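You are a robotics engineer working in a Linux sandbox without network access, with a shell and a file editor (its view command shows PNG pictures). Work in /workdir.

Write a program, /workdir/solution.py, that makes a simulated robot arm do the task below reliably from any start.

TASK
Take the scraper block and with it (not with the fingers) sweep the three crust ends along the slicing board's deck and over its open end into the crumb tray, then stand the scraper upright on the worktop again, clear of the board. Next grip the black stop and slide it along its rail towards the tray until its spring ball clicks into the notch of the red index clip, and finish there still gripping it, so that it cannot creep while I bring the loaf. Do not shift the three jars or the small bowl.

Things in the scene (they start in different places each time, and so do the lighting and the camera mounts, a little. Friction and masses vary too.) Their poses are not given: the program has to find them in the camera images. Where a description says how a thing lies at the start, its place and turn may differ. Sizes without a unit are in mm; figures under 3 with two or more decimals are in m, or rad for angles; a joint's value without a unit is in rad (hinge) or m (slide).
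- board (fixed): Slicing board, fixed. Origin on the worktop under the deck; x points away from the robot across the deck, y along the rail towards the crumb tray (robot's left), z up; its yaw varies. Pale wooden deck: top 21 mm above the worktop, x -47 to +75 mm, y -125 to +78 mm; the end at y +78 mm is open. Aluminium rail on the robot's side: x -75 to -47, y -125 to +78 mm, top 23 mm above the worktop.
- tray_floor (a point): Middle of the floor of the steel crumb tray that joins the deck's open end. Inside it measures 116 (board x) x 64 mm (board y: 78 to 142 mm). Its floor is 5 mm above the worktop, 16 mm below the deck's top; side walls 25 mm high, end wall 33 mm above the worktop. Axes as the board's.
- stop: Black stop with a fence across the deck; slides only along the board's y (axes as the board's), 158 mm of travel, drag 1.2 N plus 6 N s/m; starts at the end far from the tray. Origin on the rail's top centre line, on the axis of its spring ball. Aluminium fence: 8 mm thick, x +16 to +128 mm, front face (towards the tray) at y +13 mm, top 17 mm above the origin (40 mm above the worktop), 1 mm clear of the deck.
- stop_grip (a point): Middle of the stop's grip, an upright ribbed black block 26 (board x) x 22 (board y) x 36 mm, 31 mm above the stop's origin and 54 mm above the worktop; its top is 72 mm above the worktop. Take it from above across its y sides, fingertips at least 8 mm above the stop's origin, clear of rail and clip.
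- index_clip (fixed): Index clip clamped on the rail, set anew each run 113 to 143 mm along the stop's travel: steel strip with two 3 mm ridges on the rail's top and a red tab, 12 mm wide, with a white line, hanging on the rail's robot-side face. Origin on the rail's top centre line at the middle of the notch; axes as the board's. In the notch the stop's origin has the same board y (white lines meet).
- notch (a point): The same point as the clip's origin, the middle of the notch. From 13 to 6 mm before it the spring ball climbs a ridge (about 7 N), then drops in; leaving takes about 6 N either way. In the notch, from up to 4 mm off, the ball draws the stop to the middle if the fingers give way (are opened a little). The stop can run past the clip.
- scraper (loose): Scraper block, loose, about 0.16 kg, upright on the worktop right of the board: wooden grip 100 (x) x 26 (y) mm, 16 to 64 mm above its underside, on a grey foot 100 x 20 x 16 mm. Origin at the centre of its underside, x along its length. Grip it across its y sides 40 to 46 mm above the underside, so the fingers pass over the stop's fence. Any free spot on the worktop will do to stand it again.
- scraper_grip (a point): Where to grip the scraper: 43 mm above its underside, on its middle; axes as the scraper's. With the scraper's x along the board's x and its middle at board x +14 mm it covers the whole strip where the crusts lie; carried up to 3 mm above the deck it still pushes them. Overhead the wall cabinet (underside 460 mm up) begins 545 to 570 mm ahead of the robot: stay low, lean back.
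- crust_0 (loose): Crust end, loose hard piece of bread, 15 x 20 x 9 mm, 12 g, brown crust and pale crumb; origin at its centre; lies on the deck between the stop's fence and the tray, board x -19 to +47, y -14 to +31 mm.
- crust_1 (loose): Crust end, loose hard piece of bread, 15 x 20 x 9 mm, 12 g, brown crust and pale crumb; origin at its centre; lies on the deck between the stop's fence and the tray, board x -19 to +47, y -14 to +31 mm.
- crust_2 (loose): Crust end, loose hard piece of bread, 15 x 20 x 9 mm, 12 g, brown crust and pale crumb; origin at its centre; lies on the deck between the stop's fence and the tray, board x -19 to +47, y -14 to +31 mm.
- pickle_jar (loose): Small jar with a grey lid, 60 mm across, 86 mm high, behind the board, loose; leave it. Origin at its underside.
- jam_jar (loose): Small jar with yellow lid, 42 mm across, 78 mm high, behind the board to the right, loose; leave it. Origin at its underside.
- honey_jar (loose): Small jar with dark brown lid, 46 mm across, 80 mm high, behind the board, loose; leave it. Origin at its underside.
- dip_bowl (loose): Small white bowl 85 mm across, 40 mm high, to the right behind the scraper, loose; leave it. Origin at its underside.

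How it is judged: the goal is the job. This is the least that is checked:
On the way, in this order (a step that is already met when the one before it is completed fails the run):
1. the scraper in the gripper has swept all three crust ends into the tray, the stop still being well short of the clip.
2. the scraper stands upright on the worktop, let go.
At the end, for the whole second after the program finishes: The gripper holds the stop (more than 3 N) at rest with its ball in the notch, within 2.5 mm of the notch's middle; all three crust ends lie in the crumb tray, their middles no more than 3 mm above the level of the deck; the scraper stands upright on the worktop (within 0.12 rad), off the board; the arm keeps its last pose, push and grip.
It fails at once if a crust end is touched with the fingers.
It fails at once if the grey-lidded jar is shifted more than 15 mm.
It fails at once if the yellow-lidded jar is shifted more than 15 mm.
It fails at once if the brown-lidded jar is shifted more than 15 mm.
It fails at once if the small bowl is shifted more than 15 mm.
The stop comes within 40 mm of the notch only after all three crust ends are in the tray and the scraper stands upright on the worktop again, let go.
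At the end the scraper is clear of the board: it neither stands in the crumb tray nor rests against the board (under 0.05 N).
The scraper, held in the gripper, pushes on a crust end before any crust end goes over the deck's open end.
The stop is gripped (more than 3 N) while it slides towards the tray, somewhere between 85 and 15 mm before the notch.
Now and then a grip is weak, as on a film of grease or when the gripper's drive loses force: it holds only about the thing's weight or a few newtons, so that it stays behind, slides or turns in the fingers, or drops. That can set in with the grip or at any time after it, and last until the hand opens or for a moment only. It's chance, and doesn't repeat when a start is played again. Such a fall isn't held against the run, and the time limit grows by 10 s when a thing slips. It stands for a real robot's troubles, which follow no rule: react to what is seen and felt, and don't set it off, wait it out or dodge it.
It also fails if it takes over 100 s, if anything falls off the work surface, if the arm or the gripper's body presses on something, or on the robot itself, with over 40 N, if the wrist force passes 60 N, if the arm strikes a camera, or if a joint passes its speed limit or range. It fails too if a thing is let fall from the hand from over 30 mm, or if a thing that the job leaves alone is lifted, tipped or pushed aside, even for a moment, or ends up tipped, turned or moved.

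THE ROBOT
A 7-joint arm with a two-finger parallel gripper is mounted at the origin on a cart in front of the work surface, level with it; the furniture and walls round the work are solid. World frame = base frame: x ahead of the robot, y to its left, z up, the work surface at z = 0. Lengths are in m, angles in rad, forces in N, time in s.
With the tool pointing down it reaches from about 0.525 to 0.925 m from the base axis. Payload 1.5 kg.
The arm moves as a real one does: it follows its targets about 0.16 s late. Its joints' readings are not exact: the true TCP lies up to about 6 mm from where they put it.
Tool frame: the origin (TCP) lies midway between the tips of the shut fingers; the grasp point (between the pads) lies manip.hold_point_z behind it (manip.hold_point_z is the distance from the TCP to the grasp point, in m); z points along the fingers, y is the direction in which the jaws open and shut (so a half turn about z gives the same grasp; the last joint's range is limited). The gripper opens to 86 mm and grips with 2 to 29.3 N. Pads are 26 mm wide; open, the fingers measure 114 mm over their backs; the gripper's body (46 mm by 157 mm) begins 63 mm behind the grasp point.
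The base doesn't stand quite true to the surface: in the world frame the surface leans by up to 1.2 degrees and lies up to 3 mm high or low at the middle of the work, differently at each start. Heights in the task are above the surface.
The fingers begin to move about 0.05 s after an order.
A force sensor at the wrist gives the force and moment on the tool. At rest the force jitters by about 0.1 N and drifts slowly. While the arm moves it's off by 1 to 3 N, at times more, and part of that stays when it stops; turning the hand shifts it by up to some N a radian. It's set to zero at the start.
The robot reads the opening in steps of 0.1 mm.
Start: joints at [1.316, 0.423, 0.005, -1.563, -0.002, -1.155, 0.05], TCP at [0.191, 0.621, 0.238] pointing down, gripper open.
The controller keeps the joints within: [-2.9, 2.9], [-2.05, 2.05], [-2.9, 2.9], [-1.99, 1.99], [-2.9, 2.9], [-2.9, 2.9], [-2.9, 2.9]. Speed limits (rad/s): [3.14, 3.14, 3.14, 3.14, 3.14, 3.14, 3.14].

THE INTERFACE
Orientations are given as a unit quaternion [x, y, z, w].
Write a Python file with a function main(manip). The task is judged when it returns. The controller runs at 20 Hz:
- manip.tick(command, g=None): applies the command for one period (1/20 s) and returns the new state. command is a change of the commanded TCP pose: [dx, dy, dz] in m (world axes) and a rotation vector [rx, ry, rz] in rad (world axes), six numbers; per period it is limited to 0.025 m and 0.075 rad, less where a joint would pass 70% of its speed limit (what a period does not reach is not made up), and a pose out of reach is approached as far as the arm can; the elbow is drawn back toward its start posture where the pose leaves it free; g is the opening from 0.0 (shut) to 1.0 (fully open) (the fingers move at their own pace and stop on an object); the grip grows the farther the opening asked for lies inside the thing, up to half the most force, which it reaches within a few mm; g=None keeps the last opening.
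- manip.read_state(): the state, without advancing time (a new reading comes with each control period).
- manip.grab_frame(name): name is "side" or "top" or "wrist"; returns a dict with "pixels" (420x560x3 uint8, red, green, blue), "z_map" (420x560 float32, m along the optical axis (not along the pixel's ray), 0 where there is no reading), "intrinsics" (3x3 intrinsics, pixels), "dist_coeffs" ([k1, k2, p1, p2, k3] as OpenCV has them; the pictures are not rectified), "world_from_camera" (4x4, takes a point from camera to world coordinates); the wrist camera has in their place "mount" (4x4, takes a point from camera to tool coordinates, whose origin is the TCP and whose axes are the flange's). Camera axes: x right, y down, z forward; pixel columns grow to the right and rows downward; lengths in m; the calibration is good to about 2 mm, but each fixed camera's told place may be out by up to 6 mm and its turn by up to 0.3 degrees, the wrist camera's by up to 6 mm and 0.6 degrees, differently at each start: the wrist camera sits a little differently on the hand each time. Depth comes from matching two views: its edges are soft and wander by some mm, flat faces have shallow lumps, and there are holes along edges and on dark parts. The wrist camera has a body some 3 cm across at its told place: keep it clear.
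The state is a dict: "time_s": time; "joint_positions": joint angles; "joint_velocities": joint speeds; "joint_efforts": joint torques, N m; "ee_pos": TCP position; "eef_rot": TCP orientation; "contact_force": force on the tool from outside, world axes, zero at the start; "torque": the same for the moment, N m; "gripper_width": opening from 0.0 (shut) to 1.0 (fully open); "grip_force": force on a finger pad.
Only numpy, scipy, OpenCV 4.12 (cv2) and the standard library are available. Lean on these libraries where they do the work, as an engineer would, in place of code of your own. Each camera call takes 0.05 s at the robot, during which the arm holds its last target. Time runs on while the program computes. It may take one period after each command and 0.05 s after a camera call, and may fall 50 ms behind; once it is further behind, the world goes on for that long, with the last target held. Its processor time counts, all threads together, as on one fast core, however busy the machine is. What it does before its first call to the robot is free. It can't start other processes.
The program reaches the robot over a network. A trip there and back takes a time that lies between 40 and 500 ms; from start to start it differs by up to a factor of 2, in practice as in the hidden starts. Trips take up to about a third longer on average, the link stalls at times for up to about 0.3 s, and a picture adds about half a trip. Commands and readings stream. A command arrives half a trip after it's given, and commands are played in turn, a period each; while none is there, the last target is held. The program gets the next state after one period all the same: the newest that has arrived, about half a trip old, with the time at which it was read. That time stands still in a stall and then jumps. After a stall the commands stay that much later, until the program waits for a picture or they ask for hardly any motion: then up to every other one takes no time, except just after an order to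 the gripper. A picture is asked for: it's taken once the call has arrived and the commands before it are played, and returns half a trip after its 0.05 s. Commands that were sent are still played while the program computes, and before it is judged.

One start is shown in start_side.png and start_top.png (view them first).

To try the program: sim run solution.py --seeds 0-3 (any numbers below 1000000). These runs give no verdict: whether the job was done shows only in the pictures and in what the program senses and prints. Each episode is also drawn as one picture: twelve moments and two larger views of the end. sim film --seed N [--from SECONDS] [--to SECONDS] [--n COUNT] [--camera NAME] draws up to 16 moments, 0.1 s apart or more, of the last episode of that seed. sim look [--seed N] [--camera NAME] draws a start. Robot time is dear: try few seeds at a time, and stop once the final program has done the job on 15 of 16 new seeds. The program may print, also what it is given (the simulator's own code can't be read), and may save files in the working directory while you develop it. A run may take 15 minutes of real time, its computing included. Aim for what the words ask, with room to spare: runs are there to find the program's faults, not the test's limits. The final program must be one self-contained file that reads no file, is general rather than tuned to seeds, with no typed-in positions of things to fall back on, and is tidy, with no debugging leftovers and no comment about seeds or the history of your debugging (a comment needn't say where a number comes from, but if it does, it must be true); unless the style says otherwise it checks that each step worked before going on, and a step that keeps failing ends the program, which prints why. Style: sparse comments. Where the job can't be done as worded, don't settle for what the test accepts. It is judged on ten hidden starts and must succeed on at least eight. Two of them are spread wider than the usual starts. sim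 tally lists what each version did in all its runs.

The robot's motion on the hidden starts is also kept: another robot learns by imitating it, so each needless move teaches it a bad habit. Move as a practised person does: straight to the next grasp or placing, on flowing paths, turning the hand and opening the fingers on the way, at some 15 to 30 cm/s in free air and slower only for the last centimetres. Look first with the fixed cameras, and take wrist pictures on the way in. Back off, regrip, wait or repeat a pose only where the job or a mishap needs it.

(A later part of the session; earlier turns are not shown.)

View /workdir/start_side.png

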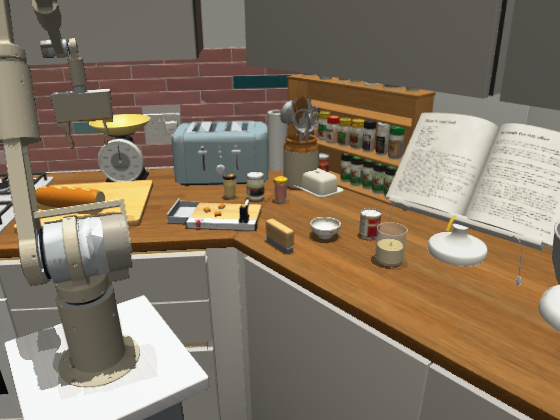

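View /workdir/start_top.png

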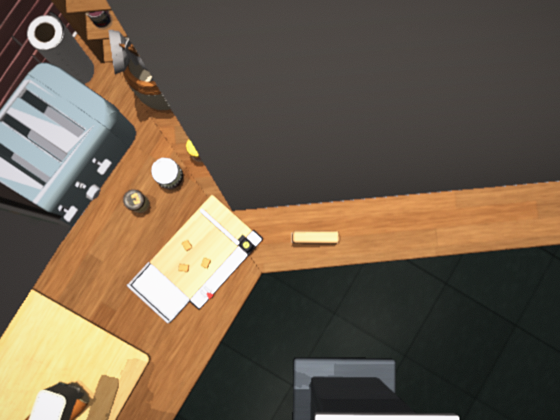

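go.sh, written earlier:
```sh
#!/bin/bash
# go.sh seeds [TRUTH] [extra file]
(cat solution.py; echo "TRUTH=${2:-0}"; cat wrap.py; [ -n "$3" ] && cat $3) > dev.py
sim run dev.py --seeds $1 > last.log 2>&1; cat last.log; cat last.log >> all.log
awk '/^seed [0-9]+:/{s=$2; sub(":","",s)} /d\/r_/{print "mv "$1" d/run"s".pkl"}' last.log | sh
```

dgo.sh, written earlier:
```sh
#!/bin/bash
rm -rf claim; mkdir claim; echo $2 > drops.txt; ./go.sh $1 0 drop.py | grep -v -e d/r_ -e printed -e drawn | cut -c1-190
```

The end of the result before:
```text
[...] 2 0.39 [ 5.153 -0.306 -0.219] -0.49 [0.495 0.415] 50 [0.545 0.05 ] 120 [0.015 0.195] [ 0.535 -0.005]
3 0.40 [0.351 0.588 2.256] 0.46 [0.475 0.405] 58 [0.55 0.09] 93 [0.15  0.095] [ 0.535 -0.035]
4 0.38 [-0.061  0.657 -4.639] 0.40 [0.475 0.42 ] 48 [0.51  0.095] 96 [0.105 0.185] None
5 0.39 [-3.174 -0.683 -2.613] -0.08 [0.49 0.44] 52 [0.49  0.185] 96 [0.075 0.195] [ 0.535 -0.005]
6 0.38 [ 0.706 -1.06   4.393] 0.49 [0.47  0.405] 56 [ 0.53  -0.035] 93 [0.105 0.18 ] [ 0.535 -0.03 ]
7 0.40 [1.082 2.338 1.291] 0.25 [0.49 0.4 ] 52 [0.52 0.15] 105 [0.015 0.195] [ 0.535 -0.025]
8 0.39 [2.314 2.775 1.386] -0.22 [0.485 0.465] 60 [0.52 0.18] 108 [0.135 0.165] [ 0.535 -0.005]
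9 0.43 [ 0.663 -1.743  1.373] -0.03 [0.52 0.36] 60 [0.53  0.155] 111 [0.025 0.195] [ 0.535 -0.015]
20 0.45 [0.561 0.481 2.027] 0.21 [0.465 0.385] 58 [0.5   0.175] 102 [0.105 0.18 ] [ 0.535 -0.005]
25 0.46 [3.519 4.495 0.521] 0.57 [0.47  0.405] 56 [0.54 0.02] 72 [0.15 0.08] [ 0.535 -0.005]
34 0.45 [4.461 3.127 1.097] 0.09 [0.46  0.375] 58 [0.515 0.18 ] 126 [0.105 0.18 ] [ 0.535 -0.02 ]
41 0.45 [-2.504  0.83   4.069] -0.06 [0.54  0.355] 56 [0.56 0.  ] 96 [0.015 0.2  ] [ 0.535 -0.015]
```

```bash
cd /workdir && wc -l solution.py && sed -n 1,420p solution.py
```

```bash
cd /workdir && sed -n 421,760p solution.py
```

```bash
cd /workdir && sed -n '761,$p' solution.py; cat go.sh dgo.sh drop.py wrap.py ed.py
```

```text
990 solution.py
"""Sweep the crust ends into the tray with the scraper, then slide the stop into its notch.

Poses are 4x4 matrices in a frame whose z axis is the worktop's normal.
"""
import contextlib
import itertools

import cv2
import numpy as np
from scipy import ndimage
from scipy.interpolate import interp1d
from scipy.optimize import least_squares
from scipy.spatial.transform import Rotation, Slerp

MM = 0.001
DT = 0.05
JAW, WRIST_TO_TCP = 86 * MM, 275 * MM
SQUEEZE, EASE = 8 * MM, 0.24 * MM
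FAST, SLOW, TURN_RATE = 0.27, 0.09, 1.2
HOVER, OPENING = 0.102, 46 * MM
LEAN, TIP = np.radians(12), np.radians(8)
NOTCH_TOLERANCE = 1.3 * MM
TRIES = 6
WORKSPACE = (0.2, -0.4), (0.7, 1.25)

DECK, DECK_END, SWEEP_X = 21 * MM, 78 * MM, 14 * MM
RAIL_X, FENCE_TOP, STOP_TOP = -61 * MM, 40 * MM, 72 * MM
SCRAPER_TOP, SCRAPER_WIDTH, STOP_WIDTH = 64 * MM, 26 * MM, 22 * MM

# Outlines from above, in mm: x0, x1, y0, y1, top.
BOARD_SHAPE = [(-47, 75, -125, 78, 21), (-75, -47, -125, 78, 23), (-44, 72, 78, 142, 5),
               (-46, 74, 141, 145, 30)]
SCRAPER_SHAPE = [(-50, 50, -13, 13, 64)]
# Top edges, anticlockwise, in mm: start, end, top, and the signal that falls outwards.
BOARD_EDGES = [((75, -120), (75, 73), 21, "height"), ((68, 78), (-40, 78), 21, "wood"),
               ((-47, 70), (-47, -120), 22, "wood"), ((-40, -125), (70, -125), 21, "height")]


class Mishap(Exception):
    """A step did not work."""


# ---------------------------------------------------------------- geometry

def pose(position=(0, 0, 0), rotation=Rotation.identity()):
    T = np.eye(4)
    T[:3, :3], T[:3, 3] = rotation.as_matrix(), position
    return T


def flat(x=0.0, y=0.0, z=0.0, yaw=0.0):
    return pose((x, y, z), Rotation.from_euler("z", yaw))


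def yaw_of(T):
    return np.arctan2(T[1, 0], T[0, 0])


def bearing_of(T):
    return np.arctan2(T[1, 3], T[0, 3])


def heading_of(tool):
    """Turn of the hand about the vertical, counted from straight away from the base."""
    return (np.arctan2(tool[0, 1], -tool[1, 1]) - bearing_of(tool) + np.pi) % (2 * np.pi) - np.pi


def facing(T):
    """T or its half turn, whichever the hand can take with room in its last joint."""
    return T if np.cos(yaw_of(T) - bearing_of(T) - np.pi / 4) > 0 else T @ flat(yaw=np.pi)


def turn_of(T):
    return Rotation.from_matrix(T[:3, :3])


def apply(T, points):
    return np.asarray(points) @ T[:3, :3].T + T[:3, 3]


def local(T, points):
    return (np.asarray(points) - T[:3, 3]) @ T[:3, :3]


def at_height(T, z):
    return flat(z=z - T[2, 3]) @ T


def inside(points, x, y, z):
    """Mask of the points within the bounds, which are in mm."""
    low, high = np.array([x, y, z]).T * MM
    return ((points > low) & (points < high)).all(-1)


def fit_plane(points, tolerances):
    """z = a x + b y + c of the lowest large surface among the points."""
    A = np.c_[points[:, :2], np.ones(len(points))]
    plane = np.array([0, 0, np.percentile(points[:, 2], 25)])
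    for tolerance in tolerances:
        near = abs(A @ plane - points[:, 2]) < tolerance * MM
        plane = np.linalg.lstsq(A[near], points[near, 2], rcond=None)[0]
    return plane


def tilt_of(plane):
    return Rotation.align_vectors([-plane[0], -plane[1], 1], [0, 0, 1])[0]


# ---------------------------------------------------------------- vision

class View:
    """A picture with a point in space for each pixel (NaN where there is none)."""
    rays = {}

    def __init__(self, name, frame, camera):
        self.lens = frame["intrinsics"], frame["dist_coeffs"]
        self.rgb = frame["pixels"].astype(np.float32)
        self.depth = depth = cv2.medianBlur(frame["z_map"], 3)
        if name not in self.rays:
            xy, _ = cv2.initInverseRectificationMap(*self.lens, None, np.eye(3), depth.shape[::-1],
                                                    cv2.CV_32FC2)
            self.rays[name] = np.dstack([xy, np.ones_like(depth)])
        self.points = self.rays[name] * np.where(depth > 0, depth, np.nan)[..., None]
        self.camera = np.eye(4)
        self.tool = self.ground = None
        self.shift(camera)

    def shift(self, T):
        self.camera = T @ self.camera
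        self.points = cv2.transform(self.points, T[:3])

    def within(self, T):
        return cv2.transform(self.points, np.linalg.inv(T)[:3])

    def cloud(self, step=1):
        points = self.points[::step, ::step].reshape(-1, 3)
        return points[np.isfinite(points[:, 2])]

    def smooth(self):
        """Mask of the pixels away from steps in depth, whose points are not to be trusted."""
        step = cv2.morphologyEx(self.depth, cv2.MORPH_GRADIENT, np.ones((3, 3)))
        return (step < 4 * MM) & (self.depth > 0)

    def scene(self):
        """Mask of the trusted pixels of a wrist view that do not show the hand."""
        return self.smooth() & ~inside(self.within(self.tool), (-50, 50), (-99, 99), (-150, 4))

    def project(self, points):
        seen = local(self.camera, points.reshape(-1, 3))
        uv = cv2.projectPoints(seen, np.zeros(3), np.zeros(3), *self.lens)[0]
        return uv.reshape(*points.shape[:-1], 2).astype(np.float32)

    def worktop(self, tolerances):
        points = self.cloud(4)
        reach = np.hypot(points[:, 0], points[:, 1])
        points = points[(abs(points[:, 2]) < 25 * MM) & (reach > 0.45) & (reach < 0.85)]
        if len(points) < 200:
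            raise Mishap("the worktop is not in view")
        return fit_plane(points, tolerances)


class HeightMap:
    """Highest point per square cell, NaN where nothing on the worktop was seen."""

    def __init__(self, points, corner, size, cell):
        self.corner, self.cell = np.array(corner), cell
        shape = (np.array(size) / cell).astype(int)
        ij = np.rint((points[:, :2] - corner) / cell).astype(int)
        keep = ((ij >= 0) & (ij < shape)).all(1) & (points[:, 2] > -0.015) & (points[:, 2] < 0.2)
        self.z = np.full(shape, np.nan, np.float32)
        np.fmax.at(self.z, tuple(ij[keep].T), points[keep, 2].astype(np.float32))

    def cells(self):
        return np.moveaxis(np.indices(self.z.shape + (1,))[..., 0], 0, -1) * self.cell + (*self.corner, 0)

    def read(self, image, points):
        ij = (points[..., :2] - self.corner) / self.cell
        return ndimage.map_coordinates(image, np.moveaxis(ij, -1, 0), order=1)

    def match(self, shape, yaws, tolerance, margin=18 * MM):
        """Best place for an outline on clear ground, and a score of at most 1."""
        boxes = np.array(shape) * MM
        n = int((np.hypot(abs(boxes[:, :2]).max(), abs(boxes[:, 2:4]).max()) + margin) / self.cell)
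        grid = np.moveaxis(np.mgrid[-n:n + 1, -n:n + 1], 0, -1) * self.cell
        seen = np.isfinite(self.z).astype(np.float32)
        z = np.clip(np.nan_to_num(self.z), 0, 1.4 * boxes[:, 4].max()) / tolerance

        def best_place(yaw):
            x, y = np.moveaxis(grid @ flat(yaw=yaw)[:2, :2], -1, 0)
            model, mask = np.zeros((2,) + x.shape, np.float32)
            for x0, x1, y0, y1, top in boxes:
                out = np.max([x0 - x, x - x1, y0 - y, y - y1], 0)
                model[out < 0], mask[out < margin] = top / tolerance, 1
            model = cv2.GaussianBlur(model, (0, 0), 0.7) * mask
            terms = (seen - z * z, mask), (2 * z, model), (-seen, model * model)
            score = sum(cv2.filter2D(image, -1, kernel, borderType=cv2.BORDER_CONSTANT)
                        for image, kernel in terms) / mask.sum()
            ij = np.unravel_index(score.argmax(), score.shape)
            return score[ij], *(self.corner + np.array(ij) * self.cell), yaw

        best, third = max(map(best_place, yaws)), (yaws[1] - yaws[0]) / 3
        score, x, y, yaw = max(best, best_place(best[3] - third), best_place(best[3] + third))
        return score, flat(x, y, 0, yaw)


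def calibrate_mount(frame, width):
    """Correct the wrist camera's told mount so that it sees the pads where they are."""
    depth, rgb = frame["z_map"], frame["pixels"] + np.float32(1)
    hand = cv2.morphologyEx(np.uint8((depth > 0) & (depth < 0.2)), cv2.MORPH_CLOSE, np.ones((5, 5)))
    rgb /= np.median(rgb[hand > 0][::20], 0)
    yellow = hand & (rgb[..., 2] < 0.58 * rgb[..., 1])
    _, _, stats, centres = cv2.connectedComponentsWithStats(yellow)
    pads = 1 + np.argsort(-stats[1:, cv2.CC_STAT_AREA])[:2]
    if len(pads) < 2:
        raise Mishap("the wrist camera does not see the finger pads")
    seen = centres[pads[np.argsort(centres[pads, 0])]]
    corners = np.array(list(itertools.product((-13, 13), (0, 3), (-23, 0)))) * MM + (0, width / 2, 0)

    def mount(p):
        return flat(*p[:3] * MM, np.radians(p[3])) @ frame["mount"]

    def misfit(p):
        model = []
        for side in (-1, 1):
            uv = cv2.projectPoints(local(mount(p), corners * (1, side, 1)), np.zeros(3), np.zeros(3),
                                   frame["intrinsics"], frame["dist_coeffs"])[0]
            m = cv2.moments(cv2.convexHull(uv.astype(np.float32)))
            model.append((m["m10"] / m["m00"], m["m01"] / m["m00"]))
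        return np.r_[(seen - model).ravel(), p[3]]

    fit = least_squares(lambda p: misfit(p - 10), np.full(4, 10.0), diff_step=0.01).x - 10
    if abs(fit[:3]).max() > 10:
        raise Mishap("the finger pads are not where the wrist camera should see them")
    return mount(fit)


def fit_edges(view, T, reach):
    """Shift and turn T in its own xy plane onto the edges seen within reach of the model's."""
    signals = {"height": np.maximum(view.within(T)[..., 2], -0.01),
               "wood": view.rgb[..., 0] - view.rgb[..., 2]}
    steps = np.arange(-reach, reach + 1e-6, 0.4 * MM)
    rows, offsets = [], []
    for start, end, top, kind in BOARD_EDGES:
        start, end = np.array([[*start, top], [*end, top]]) * MM
        length = np.linalg.norm(end - start)
        out = np.cross(end - start, (0, 0, 1)) / length
        spots = np.linspace(start, end, max(12, int(length / (4 * MM))))
        uv = view.project(apply(T, spots[:, None] + steps[:, None] * out))
        height, signal = (cv2.remap(signals[k], uv, None, cv2.INTER_LINEAR, borderValue=np.nan)
                          for k in ("height", kind))
        fall = -ndimage.gaussian_filter1d(signal, 2, axis=1, order=1, mode="nearest")
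        fall = np.nan_to_num(fall)
        peak = fall.argmax(1)
        good = ((abs(height[:, 0] - top * MM) < 4 * MM) & (height[:, -1] < (top + 5) * MM)
                & (peak > 1) & (peak < len(steps) - 2) & np.isfinite(signal).all(1)
                & (signal[:, 0] - signal[:, -1] > (8 * MM if kind == "height" else 12)))
        weight = np.clip(fall - 0.5 * fall.max(1, keepdims=True), 0, None)[good]
        trust = 1 if kind == "wood" else 0.5
        offsets.append(trust * weight @ steps / weight.sum(1))
        rows.append(trust * np.c_[np.tile(out[:2], (good.sum(), 1)), np.cross(spots[good], out)[:, 2]])
    A, b = np.vstack(rows), np.concatenate(offsets)
    if (abs(A[:, :2]) > 0.1).sum(0).min() < 5:
        raise Mishap("too few edges in view")
    x, y, yaw = least_squares(lambda p: A @ p - b, np.zeros(3), lambda p: A, loss="soft_l1",
                              f_scale=0.4 * MM, gtol=1e-12).x
    return T @ flat(x, y, 0, yaw)


def find_board(view, guess):
    guess = at_height(guess, view.ground)
    points = local(guess, view.cloud(2))
    heights = HeightMap(points[points[:, 2] < 50 * MM], (-0.13, -0.18), (0.26, 0.38), 4 * MM)
    score, shift = heights.match(BOARD_SHAPE, np.radians(np.arange(-8, 9, 4)), 12 * MM)
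    board = guess @ shift
    points = view.within(board)[::2, ::2]
    deck = points[inside(points, (-40, 68), (-118, 72), (15, 26))]
    if score < 0.1 or len(deck) < 300:
        raise Mishap("the wrist camera does not find the board")
    board = board @ flat(z=np.median(deck[:, 2]) - DECK)
    for reach in (8 * MM, 4 * MM):
        board = fit_edges(view, board, reach)
    return board


def scraper_distance(points):
    """Signed distance from the scraper's surface: a rounded wooden grip on a plain foot."""
    distances = []
    for height, half, radius in ((40, (48, 13, 24), 7), (10, (50, 10, 10), 0)):
        q = abs(points / MM - (0, 0, height)) - half + radius
        distances.append(np.linalg.norm(np.maximum(q, 0), axis=1) + np.minimum(q.max(1), 0) - radius)
    return np.min(distances, 0) * MM


def fit_scraper(points, guess, free):
    """Fit the free ones of x, y, z, roll, pitch, yaw. Also gives the share of points that agree."""
    points = local(guess, points[::max(1, len(points) // 500)])
    pivot = points.mean(0)

    def shift(values):
        p = np.zeros(6)
        p[free] = values
        return pose(pivot + p[:3] * MM, Rotation.from_rotvec(p[3:] / 50)) @ flat(*-pivot)

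    fit = least_squares(lambda v: np.r_[scraper_distance(local(shift(v), points)) / MM, 0.05 * v],
                        np.zeros(len(free)), loss="soft_l1", xtol=1e-3, ftol=1e-4, max_nfev=25)
    return guess @ shift(fit.x), np.mean(abs(fit.fun[:len(points)]) < 1.5)


def loose_points(view, board, stop):
    """Mask of the pixels on surfaces that stand clear of the worktop and the board."""
    points = view.within(board)
    floor = np.zeros(points.shape[:2], np.float32)
    y = stop / MM
    stop_shape = [(-75, 68, y + 5, y + 13, 40), (-76, -36, y - 13, y + 13, 72)]
    for x0, x1, y0, y1, top in BOARD_SHAPE + stop_shape:
        under = inside(points, (x0 - 3, x1 + 3), (y0 - 3, y1 + 3), (-99, 999))
        floor[under] = np.maximum(floor[under], top * MM)
    return (points[..., 2] > floor + 12 * MM) & view.scene()


def find_scraper(view, loose, near):
    """Pose of the scraper, standing, leaning or lying, among the loose points."""
    wood = view.rgb[..., 0] > 1.2 * view.rgb[..., 2]
    count, labels, stats, _ = cv2.connectedComponentsWithStats(np.uint8(loose & wood), connectivity=4)
    patches = [view.points[labels == i] for i in range(1, count) if stats[i, cv2.CC_STAT_AREA] > 600]
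    grey = view.points[loose & ~wood]
    for points in sorted(patches, key=lambda p: np.linalg.norm(p.mean(0) - near)):
        axes = np.linalg.eigh(np.cov(points.T))[1]
        length, breadth = np.ptp(points @ axes[:, [2, 1]], axis=0)
        if not 65 * MM < length < 115 * MM or breadth > 70 * MM:
            continue
        x = axes[:, 2]
        y = np.cross((0, 0, 1), x) / np.hypot(*x[:2])
        level = pose(points.mean(0), Rotation.from_matrix(np.c_[x, y, np.cross(x, y)]))
        upright = level @ flat(z=np.percentile(local(level, points)[:, 2], 90) - SCRAPER_TOP)
        if abs(x[2]) < 0.04:
            scraper, agree = fit_scraper(points, flat(*upright[:3, 3], yaw_of(level)), [0, 1, 2, 5])
            print("scraper", scraper[:3, 3], np.degrees(yaw_of(scraper)), agree, length, breadth)  #DBG
            if agree > 0.93:
                return facing(scraper)
        # On its side only the foot tells which way round it is.
        y = axes[:, 0] * np.sign(axes[2, 0])
        side = pose(points.mean(0), Rotation.from_matrix(np.c_[x, y, np.cross(x, y)]))
        lying = [side @ pose((0, -SCRAPER_WIDTH / 2, 0), Rotation.from_euler("y", a)) @ flat(z=-40 * MM)
                 for a in (0, np.pi)]
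        fits = [fit_scraper(points, guess, list(range(6))) for guess in [upright] + lying]
        scraper, agree = max(fits, key=lambda fit: fit[1] + np.sum(
            abs(scraper_distance(local(fit[0], grey))) < 2 * MM) / len(points))
        print("fallen", scraper[:3, 3], turn_of(scraper).as_euler("ZYX", degrees=True), agree, [f[1] for f in fits], length, breadth)  #DBG
        if agree > 0.8:
            return facing(scraper) if scraper[2, 2] > 0.75 else scraper
    return None


def find_stop(view, board, last):
    """Board y of the stop, from the top of its fence; as last seen if that is hidden."""
    points = view.within(board)
    y = points[inside(points, (-25, 60), (-115, 75), (37, 43))][:, 1]
    if len(y) < 100:
        return last
    counts, bins = np.histogram(y, np.arange(-0.12, 0.08, 2 * MM))
    y = y[abs(y - bins[ndimage.uniform_filter1d(counts, 5).argmax()]) < 8 * MM]
    return np.mean(np.percentile(y, [20, 80])) - 9 * MM


def find_notch(view, board):
    """Board y of the notch, from the clip's red tab."""
    r, g, b = np.moveaxis(view.rgb, -1, 0)
    red = (r > 2.6 * g) & (r > 2.2 * b) & (r > 40)
    rays = View.rays["wrist"][red] @ (board[:3, :3].T @ view.camera[:3, :3]).T
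    eye = local(board, view.camera[:3, 3])
    points = eye + rays * (25 * MM - eye[2]) / rays[:, 2:]
    points = points[inside(points, (-86, -55), (5, 72), (0, 50))]
    if len(points) < 25:
        raise Mishap("the red clip is not in view")
    return points[:, 1].mean()


def find_crusts(view, board, stop):
    """Board points of whatever crust lies on the deck between the fence and the tray."""
    points = view.within(board)
    raised = inside(points, (-44, 73), (stop / MM + 18, 75), (26, 37))
    # The soft edges of tall things pass through these heights too.
    tall = cv2.dilate(np.uint8(points[..., 2] > 44 * MM), np.ones((9, 9)))
    raised = cv2.morphologyEx(np.uint8(raised & (tall == 0)), cv2.MORPH_OPEN, np.ones((5, 5)))
    _, labels, stats, _ = cv2.connectedComponentsWithStats(raised)
    return points[(raised > 0) & (stats[labels, cv2.CC_STAT_AREA] > 60)]


def free_places(heights, board):
    """Two free places: the nearest to the tray for standing the scraper (in the board's frame),
    and one with room to tip it over with the hand laid flat. Either may be None."""
    z = ndimage.median_filter(np.nan_to_num(heights.z, nan=0.02), 3)
    cells = heights.cells()
    z[inside(local(board, cells), (-78, 78), (-128, 147), (-50, 50)) & (z < 0.03)] = 0.03
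    low, middling, tall = (ndimage.distance_transform_edt(z < limit * MM) * heights.cell
                           for limit in (12, 25, 55))

    spots = np.mgrid[-40:200:5, 0:300:5, 0:1].reshape(3, -1).T * MM
    end = np.array([SWEEP_X, DECK_END, 0])
    reach = np.linalg.norm(apply(board, spots), axis=1)
    ok = ((reach > 0.6) & (reach < 0.84) & (heights.read(tall, apply(board, spots)) > 0.1)
          & (heights.read(tall, apply(board, (spots + end) / 2)) > 0.08))
    for x, y in [(x, 0) for x in range(-40, 41, 20)] + [(0, -20), (0, 20)]:
        ok &= heights.read(low, apply(board, spots + np.array([x, y, 0]) * MM)) > 30 * MM
    spot = flat(*min(spots[ok], key=lambda s: np.linalg.norm(s - end))) if ok.any() else None

    cells = cells.reshape(-1, 3)
    reach = np.linalg.norm(cells, axis=1)
    ok = (reach > 0.535) & (reach < 0.58) & (local(board, cells)[:, 1] < -0.2)
    cells, along = cells[ok], np.cross((0, 0, 1), cells[ok]) / reach[ok, None]
    ok = np.all([heights.read(low, cells + d * along) > 38 * MM for d in (-0.03, 0, 0.03)]
                + [heights.read(middling, cells - d * along) > 0.085 for d in (0, 0.08, 0.16)], 0)
    if not ok.any():
        return spot, None
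    station = flat(*min(cells[ok], key=lambda c: c[0] + 0.15 * abs(c[1])))
    return spot, station @ flat(yaw=bearing_of(station) + np.pi / 2)


def tray_load(view, board):
```

```text
    """How many crust ends' worth of bread lies in the tray."""
    points = view.within(board)
    bread = points[inside(points, (-41, 69), (79, 138), (8, 32)) & view.smooth()]
    heights = HeightMap(bread, (-0.05, 0.07), (0.13, 0.08), 1.5 * MM)
    return np.nansum(heights.z - 5 * MM) * heights.cell ** 2 / (15 * 20 * 9 * MM ** 3)


# ---------------------------------------------------------------- motion

class Arm:
    def __init__(self, manip, surface):
        self.manip, self.surface = manip, surface
        self.state = manip.read_state()
        self.target = self.measured()
        self.rest_force = self.state["contact_force"]
        self.velocity = np.zeros(3)
        self.holding = None
        self.faltered = False

    def measured(self):
        tool = pose(self.state["ee_pos"], Rotation.from_quat(self.state["eef_rot"]))
        return np.linalg.inv(self.surface) @ tool

    @property
    def width(self):
        return self.state["gripper_width"] * JAW

    @property
    def speed(self):
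        return np.linalg.norm(self.velocity)

    @property
    def firm(self):
        return self.state["grip_force"] > 11

    @property
    def force(self):
        return (self.state["contact_force"] - self.rest_force) @ self.surface[:3, :3]

    def grasp(self, position, lean):
        """Tool pose that takes a point across y from above, leaning back towards -x."""
        T = pose(position, Rotation.from_euler("YX", [-lean, np.pi]))
        return T @ flat(z=self.manip.hold_point_z)

    def step(self, target, width=None):
        old, new = self.surface @ self.target, self.surface @ target
        command = np.r_[new[:3, 3] - old[:3, 3], (turn_of(new) * turn_of(old).inv()).as_rotvec()]
        before = self.state
        self.state = self.manip.tick(command, None if width is None else width / JAW)
        self.target = target
        elapsed = self.state["time_s"] - before["time_s"]
        if elapsed > 0:
            self.velocity = (self.state["ee_pos"] - before["ee_pos"]) / elapsed

    def lean_within_reach(self, T, most):
        """How far the hand can lean back at T before the wrist comes too near the base."""
        leans = np.linspace(most, 0, 7)
        wrists = T[:2, 3] - np.outer(np.sin(leans), T[:2, 0]) * WRIST_TO_TCP
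        return leans[np.linalg.norm(wrists, axis=1) > 0.505].max(initial=0)

    def path(self, legs):
        """One pose per period, flowing through (pose, speed) legs with rounded corners."""
        poses = np.array([self.target] + [T for T, _ in legs])
        turns = Rotation.from_matrix(poses[:, :3, :3])
        travel = np.linalg.norm(np.diff(poses[:, :3, 3], axis=0), axis=1) / [speed for _, speed in legs]
        turning = (turns[1:] * turns[:-1].inv()).magnitude() / TURN_RATE
        times = np.r_[0, np.cumsum(np.maximum(travel, turning) + 1e-4)]
        window = np.hanning(10)[1:-1]
        pad = (len(window) - 1) * DT
        t = np.clip(np.arange(DT - pad, times[-1] + pad + DT, DT), 0, times[-1])
        positions, turns = interp1d(times, poses[:, :3, 3], axis=0)(t), Slerp(times, turns)(t)
        spans = [slice(i, i + len(window)) for i in range(len(t) - len(window) + 1)]
        return [pose(np.average(positions[s], 0, window), turns[s].mean(window)) for s in spans]

    def swing(self, goal, start=None):
        """Legs round the base to goal, at its height by half way so as to get below the cabinet."""
        ends = self.target if start is None else start, goal
        polar = interp1d([0, 1], [(np.hypot(*T[:2, 3]), bearing_of(T), heading_of(T)) for T in ends], axis=0)
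        tilt = Slerp([0, 1], Rotation.from_matrix(
            [(flat(yaw=-bearing_of(T) - heading_of(T)) @ T)[:3, :3] for T in ends]))
        legs = []
        for s in np.linspace(0, 1, 9)[1:]:
            radius, bearing, heading = polar(s)
            z = np.interp(s, [0, 0.5], [T[2, 3] for T in ends])
            legs.append((flat(yaw=bearing) @ flat(radius, 0, z, heading) @ pose(rotation=tilt(s)), FAST))
        return legs

    def move(self, *legs, width=None, until=None):
        """True if until() cut the move short."""
        for T in self.path(legs):
            self.step(T, width)
            self.watch()
            if until and until():
                return True
        return False

    def slide(self, axis, distance):
        """Slide what is held along a rail, slowly at the end.

        The grip is eased meanwhile, so that the pads give way across the rail. Under load the arm
        falls short of its target, so the last millimetres go by its readings.
        """
        goal = self.measured()[:3, 3] @ axis + distance
        near, end = (flat(*axis * d) @ self.target for d in (max(distance - 20 * MM, 0), distance))
        path = self.path([(near, 0.13), (end, 0.035)])
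        width = self.holding - EASE
        for i in range(len(path) + 25):
            if i > 6:
                width += 0.003 * MM * (self.state["grip_force"] - 8)
            if i < len(path):
                target = path[i]
            else:
                short = goal - (self.measured()[:3, 3] + 0.2 * self.velocity) @ axis
                if short < 0.7 * MM and self.speed < 0.012:
                    break
                target = flat(*axis * 0.15 * np.clip(short, 0, 5 * MM)) @ self.target
            self.step(target, width)
            self.watch()
        self.step(self.target, self.holding - SQUEEZE)

    def watch(self):
        self.faltered |= not self.firm
        if self.holding and self.width < self.holding - 4 * MM:
            raise Mishap("the grip was lost")
        if np.linalg.norm(self.force) > 35:
            self.faltered = True
            raise Mishap("the hand ran into something")

    def halt(self):
        """Take back the part of the commanded motion that the arm has not made."""
        for T in self.path([(self.measured(), FAST)]):
            self.step(T)

    def settle(self, speed=0.015):
        since = self.state["time_s"]
        for _ in range(30):
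            self.step(self.target)
            if self.speed < speed and self.state["time_s"] > since + 0.07:
                break

    def close(self, size):
        for _ in range(26):
            self.step(self.target, size - SQUEEZE)
            if self.firm and self.width < size + MM:
                break
        if abs(self.width - size) > 3 * MM or not self.firm:
            raise Mishap("the fingers found no firm grip")
        self.holding, self.faltered = size, False

    def open(self, width):
        self.holding = None
        wide_enough = min(self.width + 3 * MM, width - MM)
        for _ in range(20):
            self.step(self.target, width)
            if self.width > wide_enough:
                break


# ---------------------------------------------------------------- the job

class Job:
    def __init__(self, manip):
        self.manip = manip
        self.mount = calibrate_mount(manip.grab_frame("wrist"), manip.read_state()["gripper_width"] * JAW)
        (top, plane), (side, other) = self.fixed_view("top"), self.fixed_view("side")
        heights, hidden = (HeightMap(v.cloud(), *WORKSPACE, 5 * MM) for v in (top, side))
        heights.z = np.where(np.isnan(heights.z), hidden.z, heights.z)
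        score, self.board = heights.match(BOARD_SHAPE, np.radians(np.arange(0, 100, 6)), 12 * MM)
        if score < 0.2:
            raise Mishap("the fixed cameras do not find the board")
        score, self.scraper = heights.match(SCRAPER_SHAPE, np.radians(np.arange(0, 180, 9)), 30 * MM)
        if score < 0.3:
            raise Mishap("the fixed cameras do not find the scraper")
        rail = np.mgrid[-61:-60, -115:70, 0:1].reshape(3, -1).T * MM
        profile = heights.read(np.nan_to_num(heights.z), apply(self.board, rail))
        self.stop = rail[ndimage.uniform_filter1d(profile, 22).argmax(), 1]
        heights.z[inside(local(self.scraper, heights.cells()), (-64, 64), (-26, 26), (-1, 1))] = 0
        self.furniture = heights
        self.spot, self.station = free_places(heights, self.board)
        self.home = self.notch = self.grip = None
        self.swept = self.parked = False
        plane = (plane + other) / 2
        self.arm = Arm(manip, pose((0, 0, plane[2]), tilt_of(plane)))

    def run(self):
        for tries_left in reversed(range(TRIES)):
            try:
                if not self.parked:
                    self.use_scraper()
                self.set_stop()
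                return
            except Mishap as why:
                if not tries_left:
                    raise
                print(f"Trying again: {why}.")
                self.back_off()

    def back_off(self):
        arm = self.arm
        if arm.holding and not self.parked:
            self.scraper = arm.measured() @ np.linalg.inv(self.grip)
        arm.halt()
        if arm.holding and not self.parked and arm.width > arm.holding - 2 * MM:
            return
        arm.open(min(max(arm.width + 10 * MM, OPENING), JAW))
        if arm.target[2, 3] < HOVER - 5 * MM:
            arm.move((at_height(arm.target, HOVER), 0.15))

    # ---- looking

    def fixed_view(self, name):
        """View levelled on the worktop, and the worktop's plane as that camera has it."""
        frame = self.manip.grab_frame(name)
        view = View(name, frame, frame["world_from_camera"])
        plane = view.worktop((14, 10, 7, 5, 5, 4, 4))
        view.shift(np.linalg.inv(pose((0, 0, plane[2]), tilt_of(plane))))
        return view, plane

    def look(self, settle=True):
        """Wrist view, levelled about the fingertips."""
        arm = self.arm
        if settle:
            arm.settle(0.03)
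        arm.state = self.manip.read_state()
        before = arm.measured()
        frame = self.manip.grab_frame("wrist")
        arm.state = self.manip.read_state()
        arm.rest_force = arm.state["contact_force"]
        tool = arm.measured()
        # The picture is taken about two thirds of the way from the one reading to the other.
        tool[:3, 3] += (before[:3, 3] - tool[:3, 3]) / 3
        astray = np.linalg.inv(arm.target) @ tool
        if np.linalg.norm(astray[:3, 3]) > 6 * MM or turn_of(astray).magnitude() > 0.03:
            arm.target = arm.measured()
        view = View("wrist", frame, tool @ self.mount)
        plane = view.worktop((8, 5, 3, 2, 2))
        view.shift(pose(tool[:3, 3], tilt_of(plane).inv()) @ flat(*-tool[:3, 3]))
        view.tool, view.ground = tool, plane @ (tool[0, 3], tool[1, 3], 1)
        return view

    def see_board(self, view):
        self.board = find_board(view, self.board)
        self.stop = find_stop(view, self.board, self.stop)

    def see_held(self, view):
        """Update the tool's pose on the scraper. True if the grip has proved weak."""
        expected = view.tool @ np.linalg.inv(self.grip)
        between = inside(view.within(view.tool), (-15, 75), (-11, 11), (-62, 35))
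        points = view.points[between & view.smooth() & (view.points[..., 2] > view.ground + 45 * MM)]
        shaken, self.arm.faltered = self.arm.faltered, True
        if len(points) < 500:
            raise Mishap("the scraper is not in the hand")
        slope, height = np.polyfit(*local(expected, points)[:, [0, 2]].T, 1)
        guess = expected @ pose((0, 0, height), tilt_of((slope, 0))) @ flat(z=-SCRAPER_TOP)
        scraper, agree = fit_scraper(points, guess, [0, 2, 4])
        slip = np.linalg.inv(expected) @ scraper
        turn = turn_of(slip).magnitude()
        print("held", slip[:3, 3] / MM, np.degrees(turn), agree)  #DBG
        if agree < 0.85 or turn > 0.4:
            raise Mishap("the scraper has turned in the hand")
        self.grip, self.arm.faltered = np.linalg.inv(scraper) @ view.tool, False
        return shaken or abs(slip[2, 3]) > 3 * MM or turn > 0.06

    def check_deck(self, view):
        self.stop = find_stop(view, self.board, self.stop)
        self.swept = not len(find_crusts(view, self.board, self.stop))
        if not self.swept:
            self.parked = False
            raise Mishap("a crust end is still on the deck")

    def see_standing(self):
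        for name in ("top", "side"):
            points = local(self.scraper, self.fixed_view(name)[0].cloud())
            heights = HeightMap(points, (-0.09, -0.06), (0.18, 0.12), 5 * MM)
            score = heights.match(SCRAPER_SHAPE, (-0.1, 0, 0.1), 30 * MM)[0]
            print("standing", name, score)  #DBG
            if score > 0.3:
                return
        self.parked = False
        raise Mishap("the scraper does not stand where it was put")

    # ---- the scraper

    def held(self):
        return self.arm.target @ np.linalg.inv(self.grip)

    def carry(self, *legs, until=None):
        """Move the scraper through (pose, speed) legs."""
        return self.arm.move(*[(T @ self.grip, speed) for T, speed in legs], until=until)

    def use_scraper(self):
        arm = self.arm
        if arm.holding and arm.faltered:
            self.set_down_anyhow()
        if not arm.holding:
            view = self.locate_scraper()
            for _ in range(3):
                if self.scraper[2, 2] < 0.75:
                    self.right_scraper(view)
                    view = self.locate_scraper()
            if self.swept and self.stands_clear():
                self.parked = True
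                return
            if self.scraper[2, 2] < 0.75:
                raise Mishap("the scraper will not stand up")
            # The lean is counted from the vertical, also when the scraper rests askew.
            lean = arm.lean_within_reach(self.scraper, LEAN) - np.arcsin(self.scraper[2, 0])
            grips = [arm.grasp((x * MM, 0, 43 * MM), lean) for x in (0, 12, -12, 24, -24)]
            self.take(self.roomiest(view, grips, OPENING), OPENING, SCRAPER_WIDTH)
        if not self.swept:
            self.sweep()
        self.stand_scraper()

    def locate_scraper(self):
        arm = self.arm
        for _ in range(2):
            above = facing(flat(*self.scraper[:3, 3], yaw_of(self.scraper)))
            if self.home is not None:
                above = above @ flat(x=-45 * MM)
            hover = at_height(above @ arm.grasp((0, 0, 0), arm.lean_within_reach(above, LEAN)), HOVER)
            arm.move(*arm.swing(hover), width=OPENING)
            view = self.look()
            self.board = at_height(self.board, view.ground)
            if self.home is not None:
                with contextlib.suppress(Mishap):
                    self.see_board(view)
            found = find_scraper(view, loose_points(view, self.board, self.stop), self.scraper[:3, 3])
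            if found is not None:
                self.scraper = found
                self.home = found.copy() if self.home is None else self.home
                return view
            self.scraper[:2, 3] = self.see_newcomer()
        raise Mishap("the wrist camera does not find the scraper")

    def see_newcomer(self):
        """Where the top camera sees something low that is not part of the furniture."""
        now = HeightMap(self.fixed_view("top")[0].cloud(), *WORKSPACE, self.furniture.cell)
        new = ndimage.binary_opening((now.z > self.furniture.z + 12 * MM) & (now.z < 0.09), np.ones((3, 3)))
        labels, count = ndimage.label(new)
        if not count:
```

```text
            raise Mishap("the scraper is nowhere to be seen")
        return now.cells()[labels == np.bincount(labels[new]).argmax()].mean(0)[:2]

    def roomiest(self, view, grips, opening):
        """The first of the tool poses on the scraper that leaves room for fingers, body and camera."""
        points = local(self.scraper, view.points[::2, ::2][view.scene()[::2, ::2]])
        points = points[np.linalg.norm(points, axis=1) < 0.2]
        points = points[scraper_distance(points) > 5 * MM]
        backs = opening / 2 / MM + 12
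        hand = [((-16, 16), (-backs, backs), (-70, 0)), ((-26, 26), (-82, 82), (-250, -70)),
                ((65, 103), (-20, 20), (-250, -114))]
        hits = [max(sum(inside(local(grip, points), *part).sum() for part in hand), 3) for grip in grips]
        print("hits", hits)  #DBG
        if min(hits) > 40:
            raise Mishap("there is no room for the fingers beside the scraper")
        return grips[np.argmin(hits)]

    def take(self, grip, opening, size):
        arm = self.arm
        self.grip, goal = grip, self.scraper @ grip
        near = flat(z=38 * MM) @ goal
        legs = [(near, 0.15), (goal, SLOW)]
        offset = np.linalg.inv(at_height(goal, arm.target[2, 3])) @ arm.target
        if np.linalg.norm(offset[:3, 3]) > 35 * MM or turn_of(offset).magnitude() > 0.3:
            legs = arm.swing(at_height(goal, max(arm.target[2, 3], near[2, 3]))) + legs
        arm.move(*legs, width=opening)
        arm.close(size)

    def right_scraper(self, view):
        """Take the lying scraper to a free place and tip it twice: on to its end, then on to its foot."""
        print("The scraper has fallen over: standing it up.")
        arm = self.arm
        if self.station is None:
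            raise Mishap("there is no room to stand the scraper up")
        station = at_height(self.station, view.ground)
        opening = SCRAPER_TOP + 13 * MM
        side = pose((0, 4 * MM, SCRAPER_TOP / 2), Rotation.from_euler("x", -np.pi / 2))
        choices = [(x * MM, yaw) for yaw in (0, np.pi) for x in (0, 12, -8, 24, 36, -22, -36)]
        grips = [side @ flat(x, yaw=yaw) @ arm.grasp((0, 0, 0), -TIP) for x, yaw in choices]
        grip = self.roomiest(view, [g for g in grips if abs(heading_of(self.scraper @ g)) < 2.6], opening)
        x, yaw = next(choice for choice, g in zip(choices, grips) if g is grip)
        self.take(grip, opening, SCRAPER_TOP)
        over = station @ arm.grasp((0, 0, 0.105), -TIP)
        up = at_height(arm.target, over[2, 3])
        arm.move((up, 0.15), *arm.swing(over, up))
        if yaw or not -10 * MM < x < 30 * MM:
            # This grip does not suit the tipping, so lay the scraper down for a better one.
            self.set_down(station @ arm.grasp((0, 0, 17 * MM), -TIP) @ np.linalg.inv(grip), width=opening)
            arm.move((over, 0.15))
            return
        self.tip(station, 50 * MM + x, opening)
        end = pose((28 * MM, 0, 43 * MM), Rotation.from_matrix([[0, 0, 1], [0, -1, 0], [1, 0, 0]]))
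        self.take(end @ arm.grasp((0, 0, 0), -TIP), OPENING, SCRAPER_WIDTH)
        self.tip(station, 43 * MM, OPENING)

    def tip(self, station, height, opening):
        """Lay the hand back by a right angle, set the scraper down, and come up clear of it."""
        arm = self.arm

        def hand(z, lean, back=0.0):
            return station @ arm.grasp((-back, 0, z), lean)

        laid = np.pi / 2 - TIP
        arm.move((at_height(arm.target, hand(0.1, 0)[2, 3]), 0.15), (hand(0.1, -TIP), 0.15), (hand(0.095, laid), 0.15))
        self.set_down(hand(height, laid) @ np.linalg.inv(self.grip), width=opening)
        arm.move((hand(height + 8 * MM, laid, 0.075), SLOW), (hand(0.13, 0, 0.075), 0.15))

    def stands_clear(self):
        outline = apply(self.scraper, np.mgrid[-56:57:8, -18:19:18, 0:1].reshape(3, -1).T * MM)
        outline = local(self.board, outline)
        on_board = inside(outline, (-77, 77), (-127, 146), (-99, 99)).any()
        return not on_board and abs(outline[:, 2]).max() < 5 * MM and self.scraper[2, 2] > 0.995

    def set_down(self, place, *legs, width=OPENING):
        """Lower the scraper on to place and let go."""
        arm = self.arm
        near = at_height(place, min(place[2, 3] + 12 * MM, self.held()[2, 3]))
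        rest = flat(z=-0.5 * MM) @ place, 0.05

        def touched():
            return arm.force[2] > 7

        def upset():
            return (touched() or arm.faltered) and abs(self.held() - place)[:2, 3].max() < 20 * MM

        if self.carry(*legs, (near, 0.11), rest, until=upset):
            # It may hang lower than thought: an eased grip lets it slide back up.
            arm.step(arm.target, arm.holding - EASE)
            if touched():
                arm.halt()
            if not touched():
                self.carry((at_height(place, self.held()[2, 3]), SLOW), rest)
        arm.settle()
        self.scraper = place.copy()
        arm.open(width)

    def set_down_anyhow(self):
        """Put the scraper back where it came from when its pose in the hand is not known."""
        arm = self.arm
        self.grip = arm.grasp((0, 0, 55 * MM), LEAN)
        up = at_height(arm.target, 0.125)
        arm.move((up, 0.15), *arm.swing(at_height(self.home @ self.grip, 0.125), up))
        self.set_down(self.home, width=min(arm.holding + 18 * MM, JAW))
        arm.move((at_height(arm.target, HOVER + 15 * MM), 0.15))

    def regrip(self, place):
        print("The grip on the scraper is weak: setting it down to grip it anew.")
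        self.set_down(place)
        self.grip = self.arm.grasp((0, 0, 43 * MM), LEAN)
        self.carry((place, SLOW))
        self.arm.close(SCRAPER_WIDTH)

    def over_deck(self, back=0.0):
        """Scraper pose high enough to pass over the stop, back from the fence towards its home."""
        over = self.board @ flat(SWEEP_X, self.stop + 35 * MM, STOP_TOP + 12 * MM)
        way = self.home[:2, 3] - over[:2, 3]
        return flat(*way * min(back / np.linalg.norm(way), 1)) @ over

    def climb(self, low, over):
        """Legs straight up from a low pose, and on to over, at its height well before the stop."""
        way = over[:3, 3] - low[:3, 3]
        distance = max(np.linalg.norm(way[:2]), MM)
        level = 0.095 if local(self.board, low[:3, 3])[1] < self.stop else 0.2
        share = np.clip(1 - level / distance, 0, 1)
        yaw = yaw_of(low) * (1 - share) + yaw_of(over) * share
        crest = at_height(flat(*low[:3, 3] + share * way, yaw), over[2, 3])
        return [(at_height(low, min(low[2, 3] + 40 * MM, over[2, 3])), 0.15), (crest, FAST), (over, FAST)]

    def lift(self, *legs):
        """Carry the scraper off; if the grip weakens before it has left, grip it anew."""
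        start = self.held()

        def weak():
            return not self.arm.firm and abs(self.held() - start)[:3, 3].max() < 30 * MM

        resting = abs(start - self.scraper)[:3, 3].max() < 2 * MM
        if self.carry(*legs, until=weak if resting else None):
            self.regrip(start)
            self.carry(*legs)

    def sweep(self):
        self.lift(*self.climb(self.held(), self.over_deck(back=0.095)))
        view = self.look()
        weak = self.see_held(view)
        self.see_board(view)
        crusts = find_crusts(view, self.board, self.stop)
        if not len(crusts):
            self.swept = True
            return
        (near, rear), far = crusts[:, :2].min(0), crusts[:, 0].max()
        print("board", self.board[:3, 3], np.degrees(yaw_of(self.board)), view.ground, self.stop, "crusts", near, far, rear, len(crusts))  #DBG
        x = np.clip((near + far) / 2, SWEEP_X - 4 * MM, SWEEP_X + 4 * MM)
        fence = self.stop + 13 * MM
        y = max(rear - 32 * MM, min(fence + 17 * MM, (fence + rear) / 2))
        start, end = self.board @ flat(x, y, DECK), self.board @ flat(x, DECK_END - 5 * MM, DECK)
        skim = flat(z=2.5 * MM)
        legs = [(at_height(start, self.over_deck()[2, 3]), 0.22), (start @ flat(z=28 * MM), 0.15)]
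        if weak:
            self.carry(*legs)
            self.regrip(start)
            legs = []
        # With little room behind the crusts, get right down before gathering speed.
        ease = start @ flat(y=3 * MM) @ skim, np.interp(rear - y, [16 * MM, 30 * MM], [0.01, SLOW])
        self.carry(*legs, (start @ skim, SLOW), ease, (end @ flat(y=2 * MM) @ skim, 0.11),
                   (end @ flat(y=2 * MM, z=25 * MM), SLOW))
        view = self.look()
        if self.see_held(view):
            self.regrip(end)
        self.check_deck(view)

    def stand_scraper(self):
        here = self.held()
        tray_side = local(self.board, here[:3, 3])[1] > self.stop + 20 * MM
        if tray_side and self.spot is not None:
            place = self.board @ self.spot
            high = max(place[2, 3] + 46 * MM, here[2, 3])
            legs = [(at_height(here, high), 0.12), (at_height(place, high), 0.2)]
        else:
            place, gate = self.home, self.over_deck(back=0.095)
            legs = self.climb(here, self.over_deck() if tray_side else gate)
            legs += [(T, FAST) for T, _ in self.climb(place, gate)[::-1]]
        self.set_down(place, *legs)
        self.parked = True

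    # ---- the stop

    def set_stop(self):
        arm = self.arm
        lean = arm.lean_within_reach(self.board @ flat(RAIL_X - 15 * MM, 40 * MM), np.radians(15))

        def at_stop(z):
            return self.board @ arm.grasp((RAIL_X, self.stop, z), lean)

        clear = max(arm.target[2, 3], self.board[2, 3] + 92 * MM)
        arm.move((at_height(arm.target, clear), 0.16), (at_stop(0.11), FAST), width=OPENING)
        self.see_standing()
        view = self.look(settle=False)
        self.see_board(view)
        self.check_deck(view)
        if self.notch is None:
            self.notch = find_notch(view, self.board)
        print("board", self.board[:3, 3], np.degrees(yaw_of(self.board)), view.ground, self.stop, self.notch)  #DBG
        arm.move((at_stop(92 * MM), 0.12), (at_stop(55 * MM), SLOW))
        arm.close(STOP_WIDTH)
        self.stop = local(self.board, arm.measured() @ (0, 0, -self.manip.hold_point_z, 1) @ np.eye(4, 3))[1]
        for _ in range(4):
            if abs(self.notch - self.stop) > NOTCH_TOLERANCE:
                arm.slide(self.board[:3, 1], self.notch - self.stop)
            view = self.look()
            self.see_board(view)
            print("end", (self.stop - self.notch) / MM, tray_load(view, self.board))  #DBG
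            if not arm.firm:
                print("The grip on the stop is weak: gripping it anew.")
                arm.open(30 * MM)
                arm.close(STOP_WIDTH)
            elif abs(self.notch - self.stop) <= NOTCH_TOLERANCE:
                if tray_load(view, self.board) < 2.4:
                    print("The deck is clear, but the tray seems to hold fewer than three crust ends.")
                return
        raise Mishap("the stop does not settle in the notch")


def main(manip):
    try:
        job = Job(manip)  #DBG
        job.run()  #DBG
        print("Done: the stop is held in the notch.")
        return job  #DBG
    except Mishap as why:
        print(f"Giving up: {why}.")
#!/bin/bash
# go.sh seeds [TRUTH] [extra file]
(cat solution.py; echo "TRUTH=${2:-0}"; cat wrap.py; [ -n "$3" ] && cat $3) > dev.py
sim run dev.py --seeds $1 > last.log 2>&1; cat last.log; cat last.log >> all.log
awk '/^seed [0-9]+:/{s=$2; sub(":","",s)} /d\/r_/{print "mv "$1" d/run"s".pkl"}' last.log | sh
#!/bin/bash
rm -rf claim; mkdir claim; echo $2 > drops.txt; ./go.sh $1 0 drop.py | grep -v -e d/r_ -e printed -e drawn | cut -c1-190
def _claim():
    for i, d in enumerate(open('drops.txt').read().split()):
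        try: _os.mkdir('claim/%d' % i); return float(d)
        except FileExistsError: pass
_D = _claim(); print('DROP after', _D)
_tick = _Rec.tick
def _dtick(s, c, g=None):
    st = s.m.read_state()
    if g is not None: s.g = g
    if not hasattr(s, 't0') and st['grip_force'] > 11: s.t0, s.n = st['time_s'], 0
    if hasattr(s, 't0') and st['time_s'] > s.t0 + _D and s.n < 9:
        s.n += 1
        if s.n == 1: print('dropping at', st['time_s'], st['ee_pos'])
        g = max(s.g, .0262 / JAW) if s.n < 6 else s.g
    return _tick(s, c, g)
_Rec.tick = _dtick

import pickle as _pk, time as _t, os as _os, traceback as _tb
_main = main
class _Rec:
    def __init__(s, m):
        s.m, s.hold_point_z, s.log, s.pics = m, m.hold_point_z, [], []
    def read_state(s): return s.m.read_state()
    def tick(s, c, g=None):
        st = s.m.tick(c, g); s.log.append((st, np.array(c), g)); return st
    def grab_frame(s, n):
        a = s.m.read_state(); f = s.m.grab_frame(n); s.pics.append((n, f, a, s.m.read_state())); return f
def _truth(job):
    arm = job.arm
    y0 = local(job.board, arm.measured()[:3, 3])[1]; s0 = job.stop
    arm.open(32 * MM)
    for _ in range(8): arm.step(arm.target)
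    job.see_board(job.look())
    print('TRUTH: released stop moved %.2f mm' % ((job.stop - s0) / MM))
def main(manip):
    np.set_printoptions(precision=4, suppress=True)
    r = _Rec(manip); job = None
    try:
        job = _main(r)
        print('done at', manip.read_state()['time_s'], 'grip', manip.read_state()['grip_force'])
        if job and TRUTH: _truth(job)
    except Exception: print(_tb.format_exc())
    f = 'd/r_%d_%d.pkl' % (_t.time() * 10 % 1e6, _os.getpid()); print(f)
    _pk.dump((r.log, r.pics), open(f, 'wb'))
s=open('solution.py').read()
def rep(a,b):
    global s
    assert a in s,a
    s=s.replace(a,b)
def between(a,b,new):
    global s
    i=s.index(a);j=s.index(b,i);s=s[:i]+new+s[j:]
def write(): open('solution.py','w').write(s)
```

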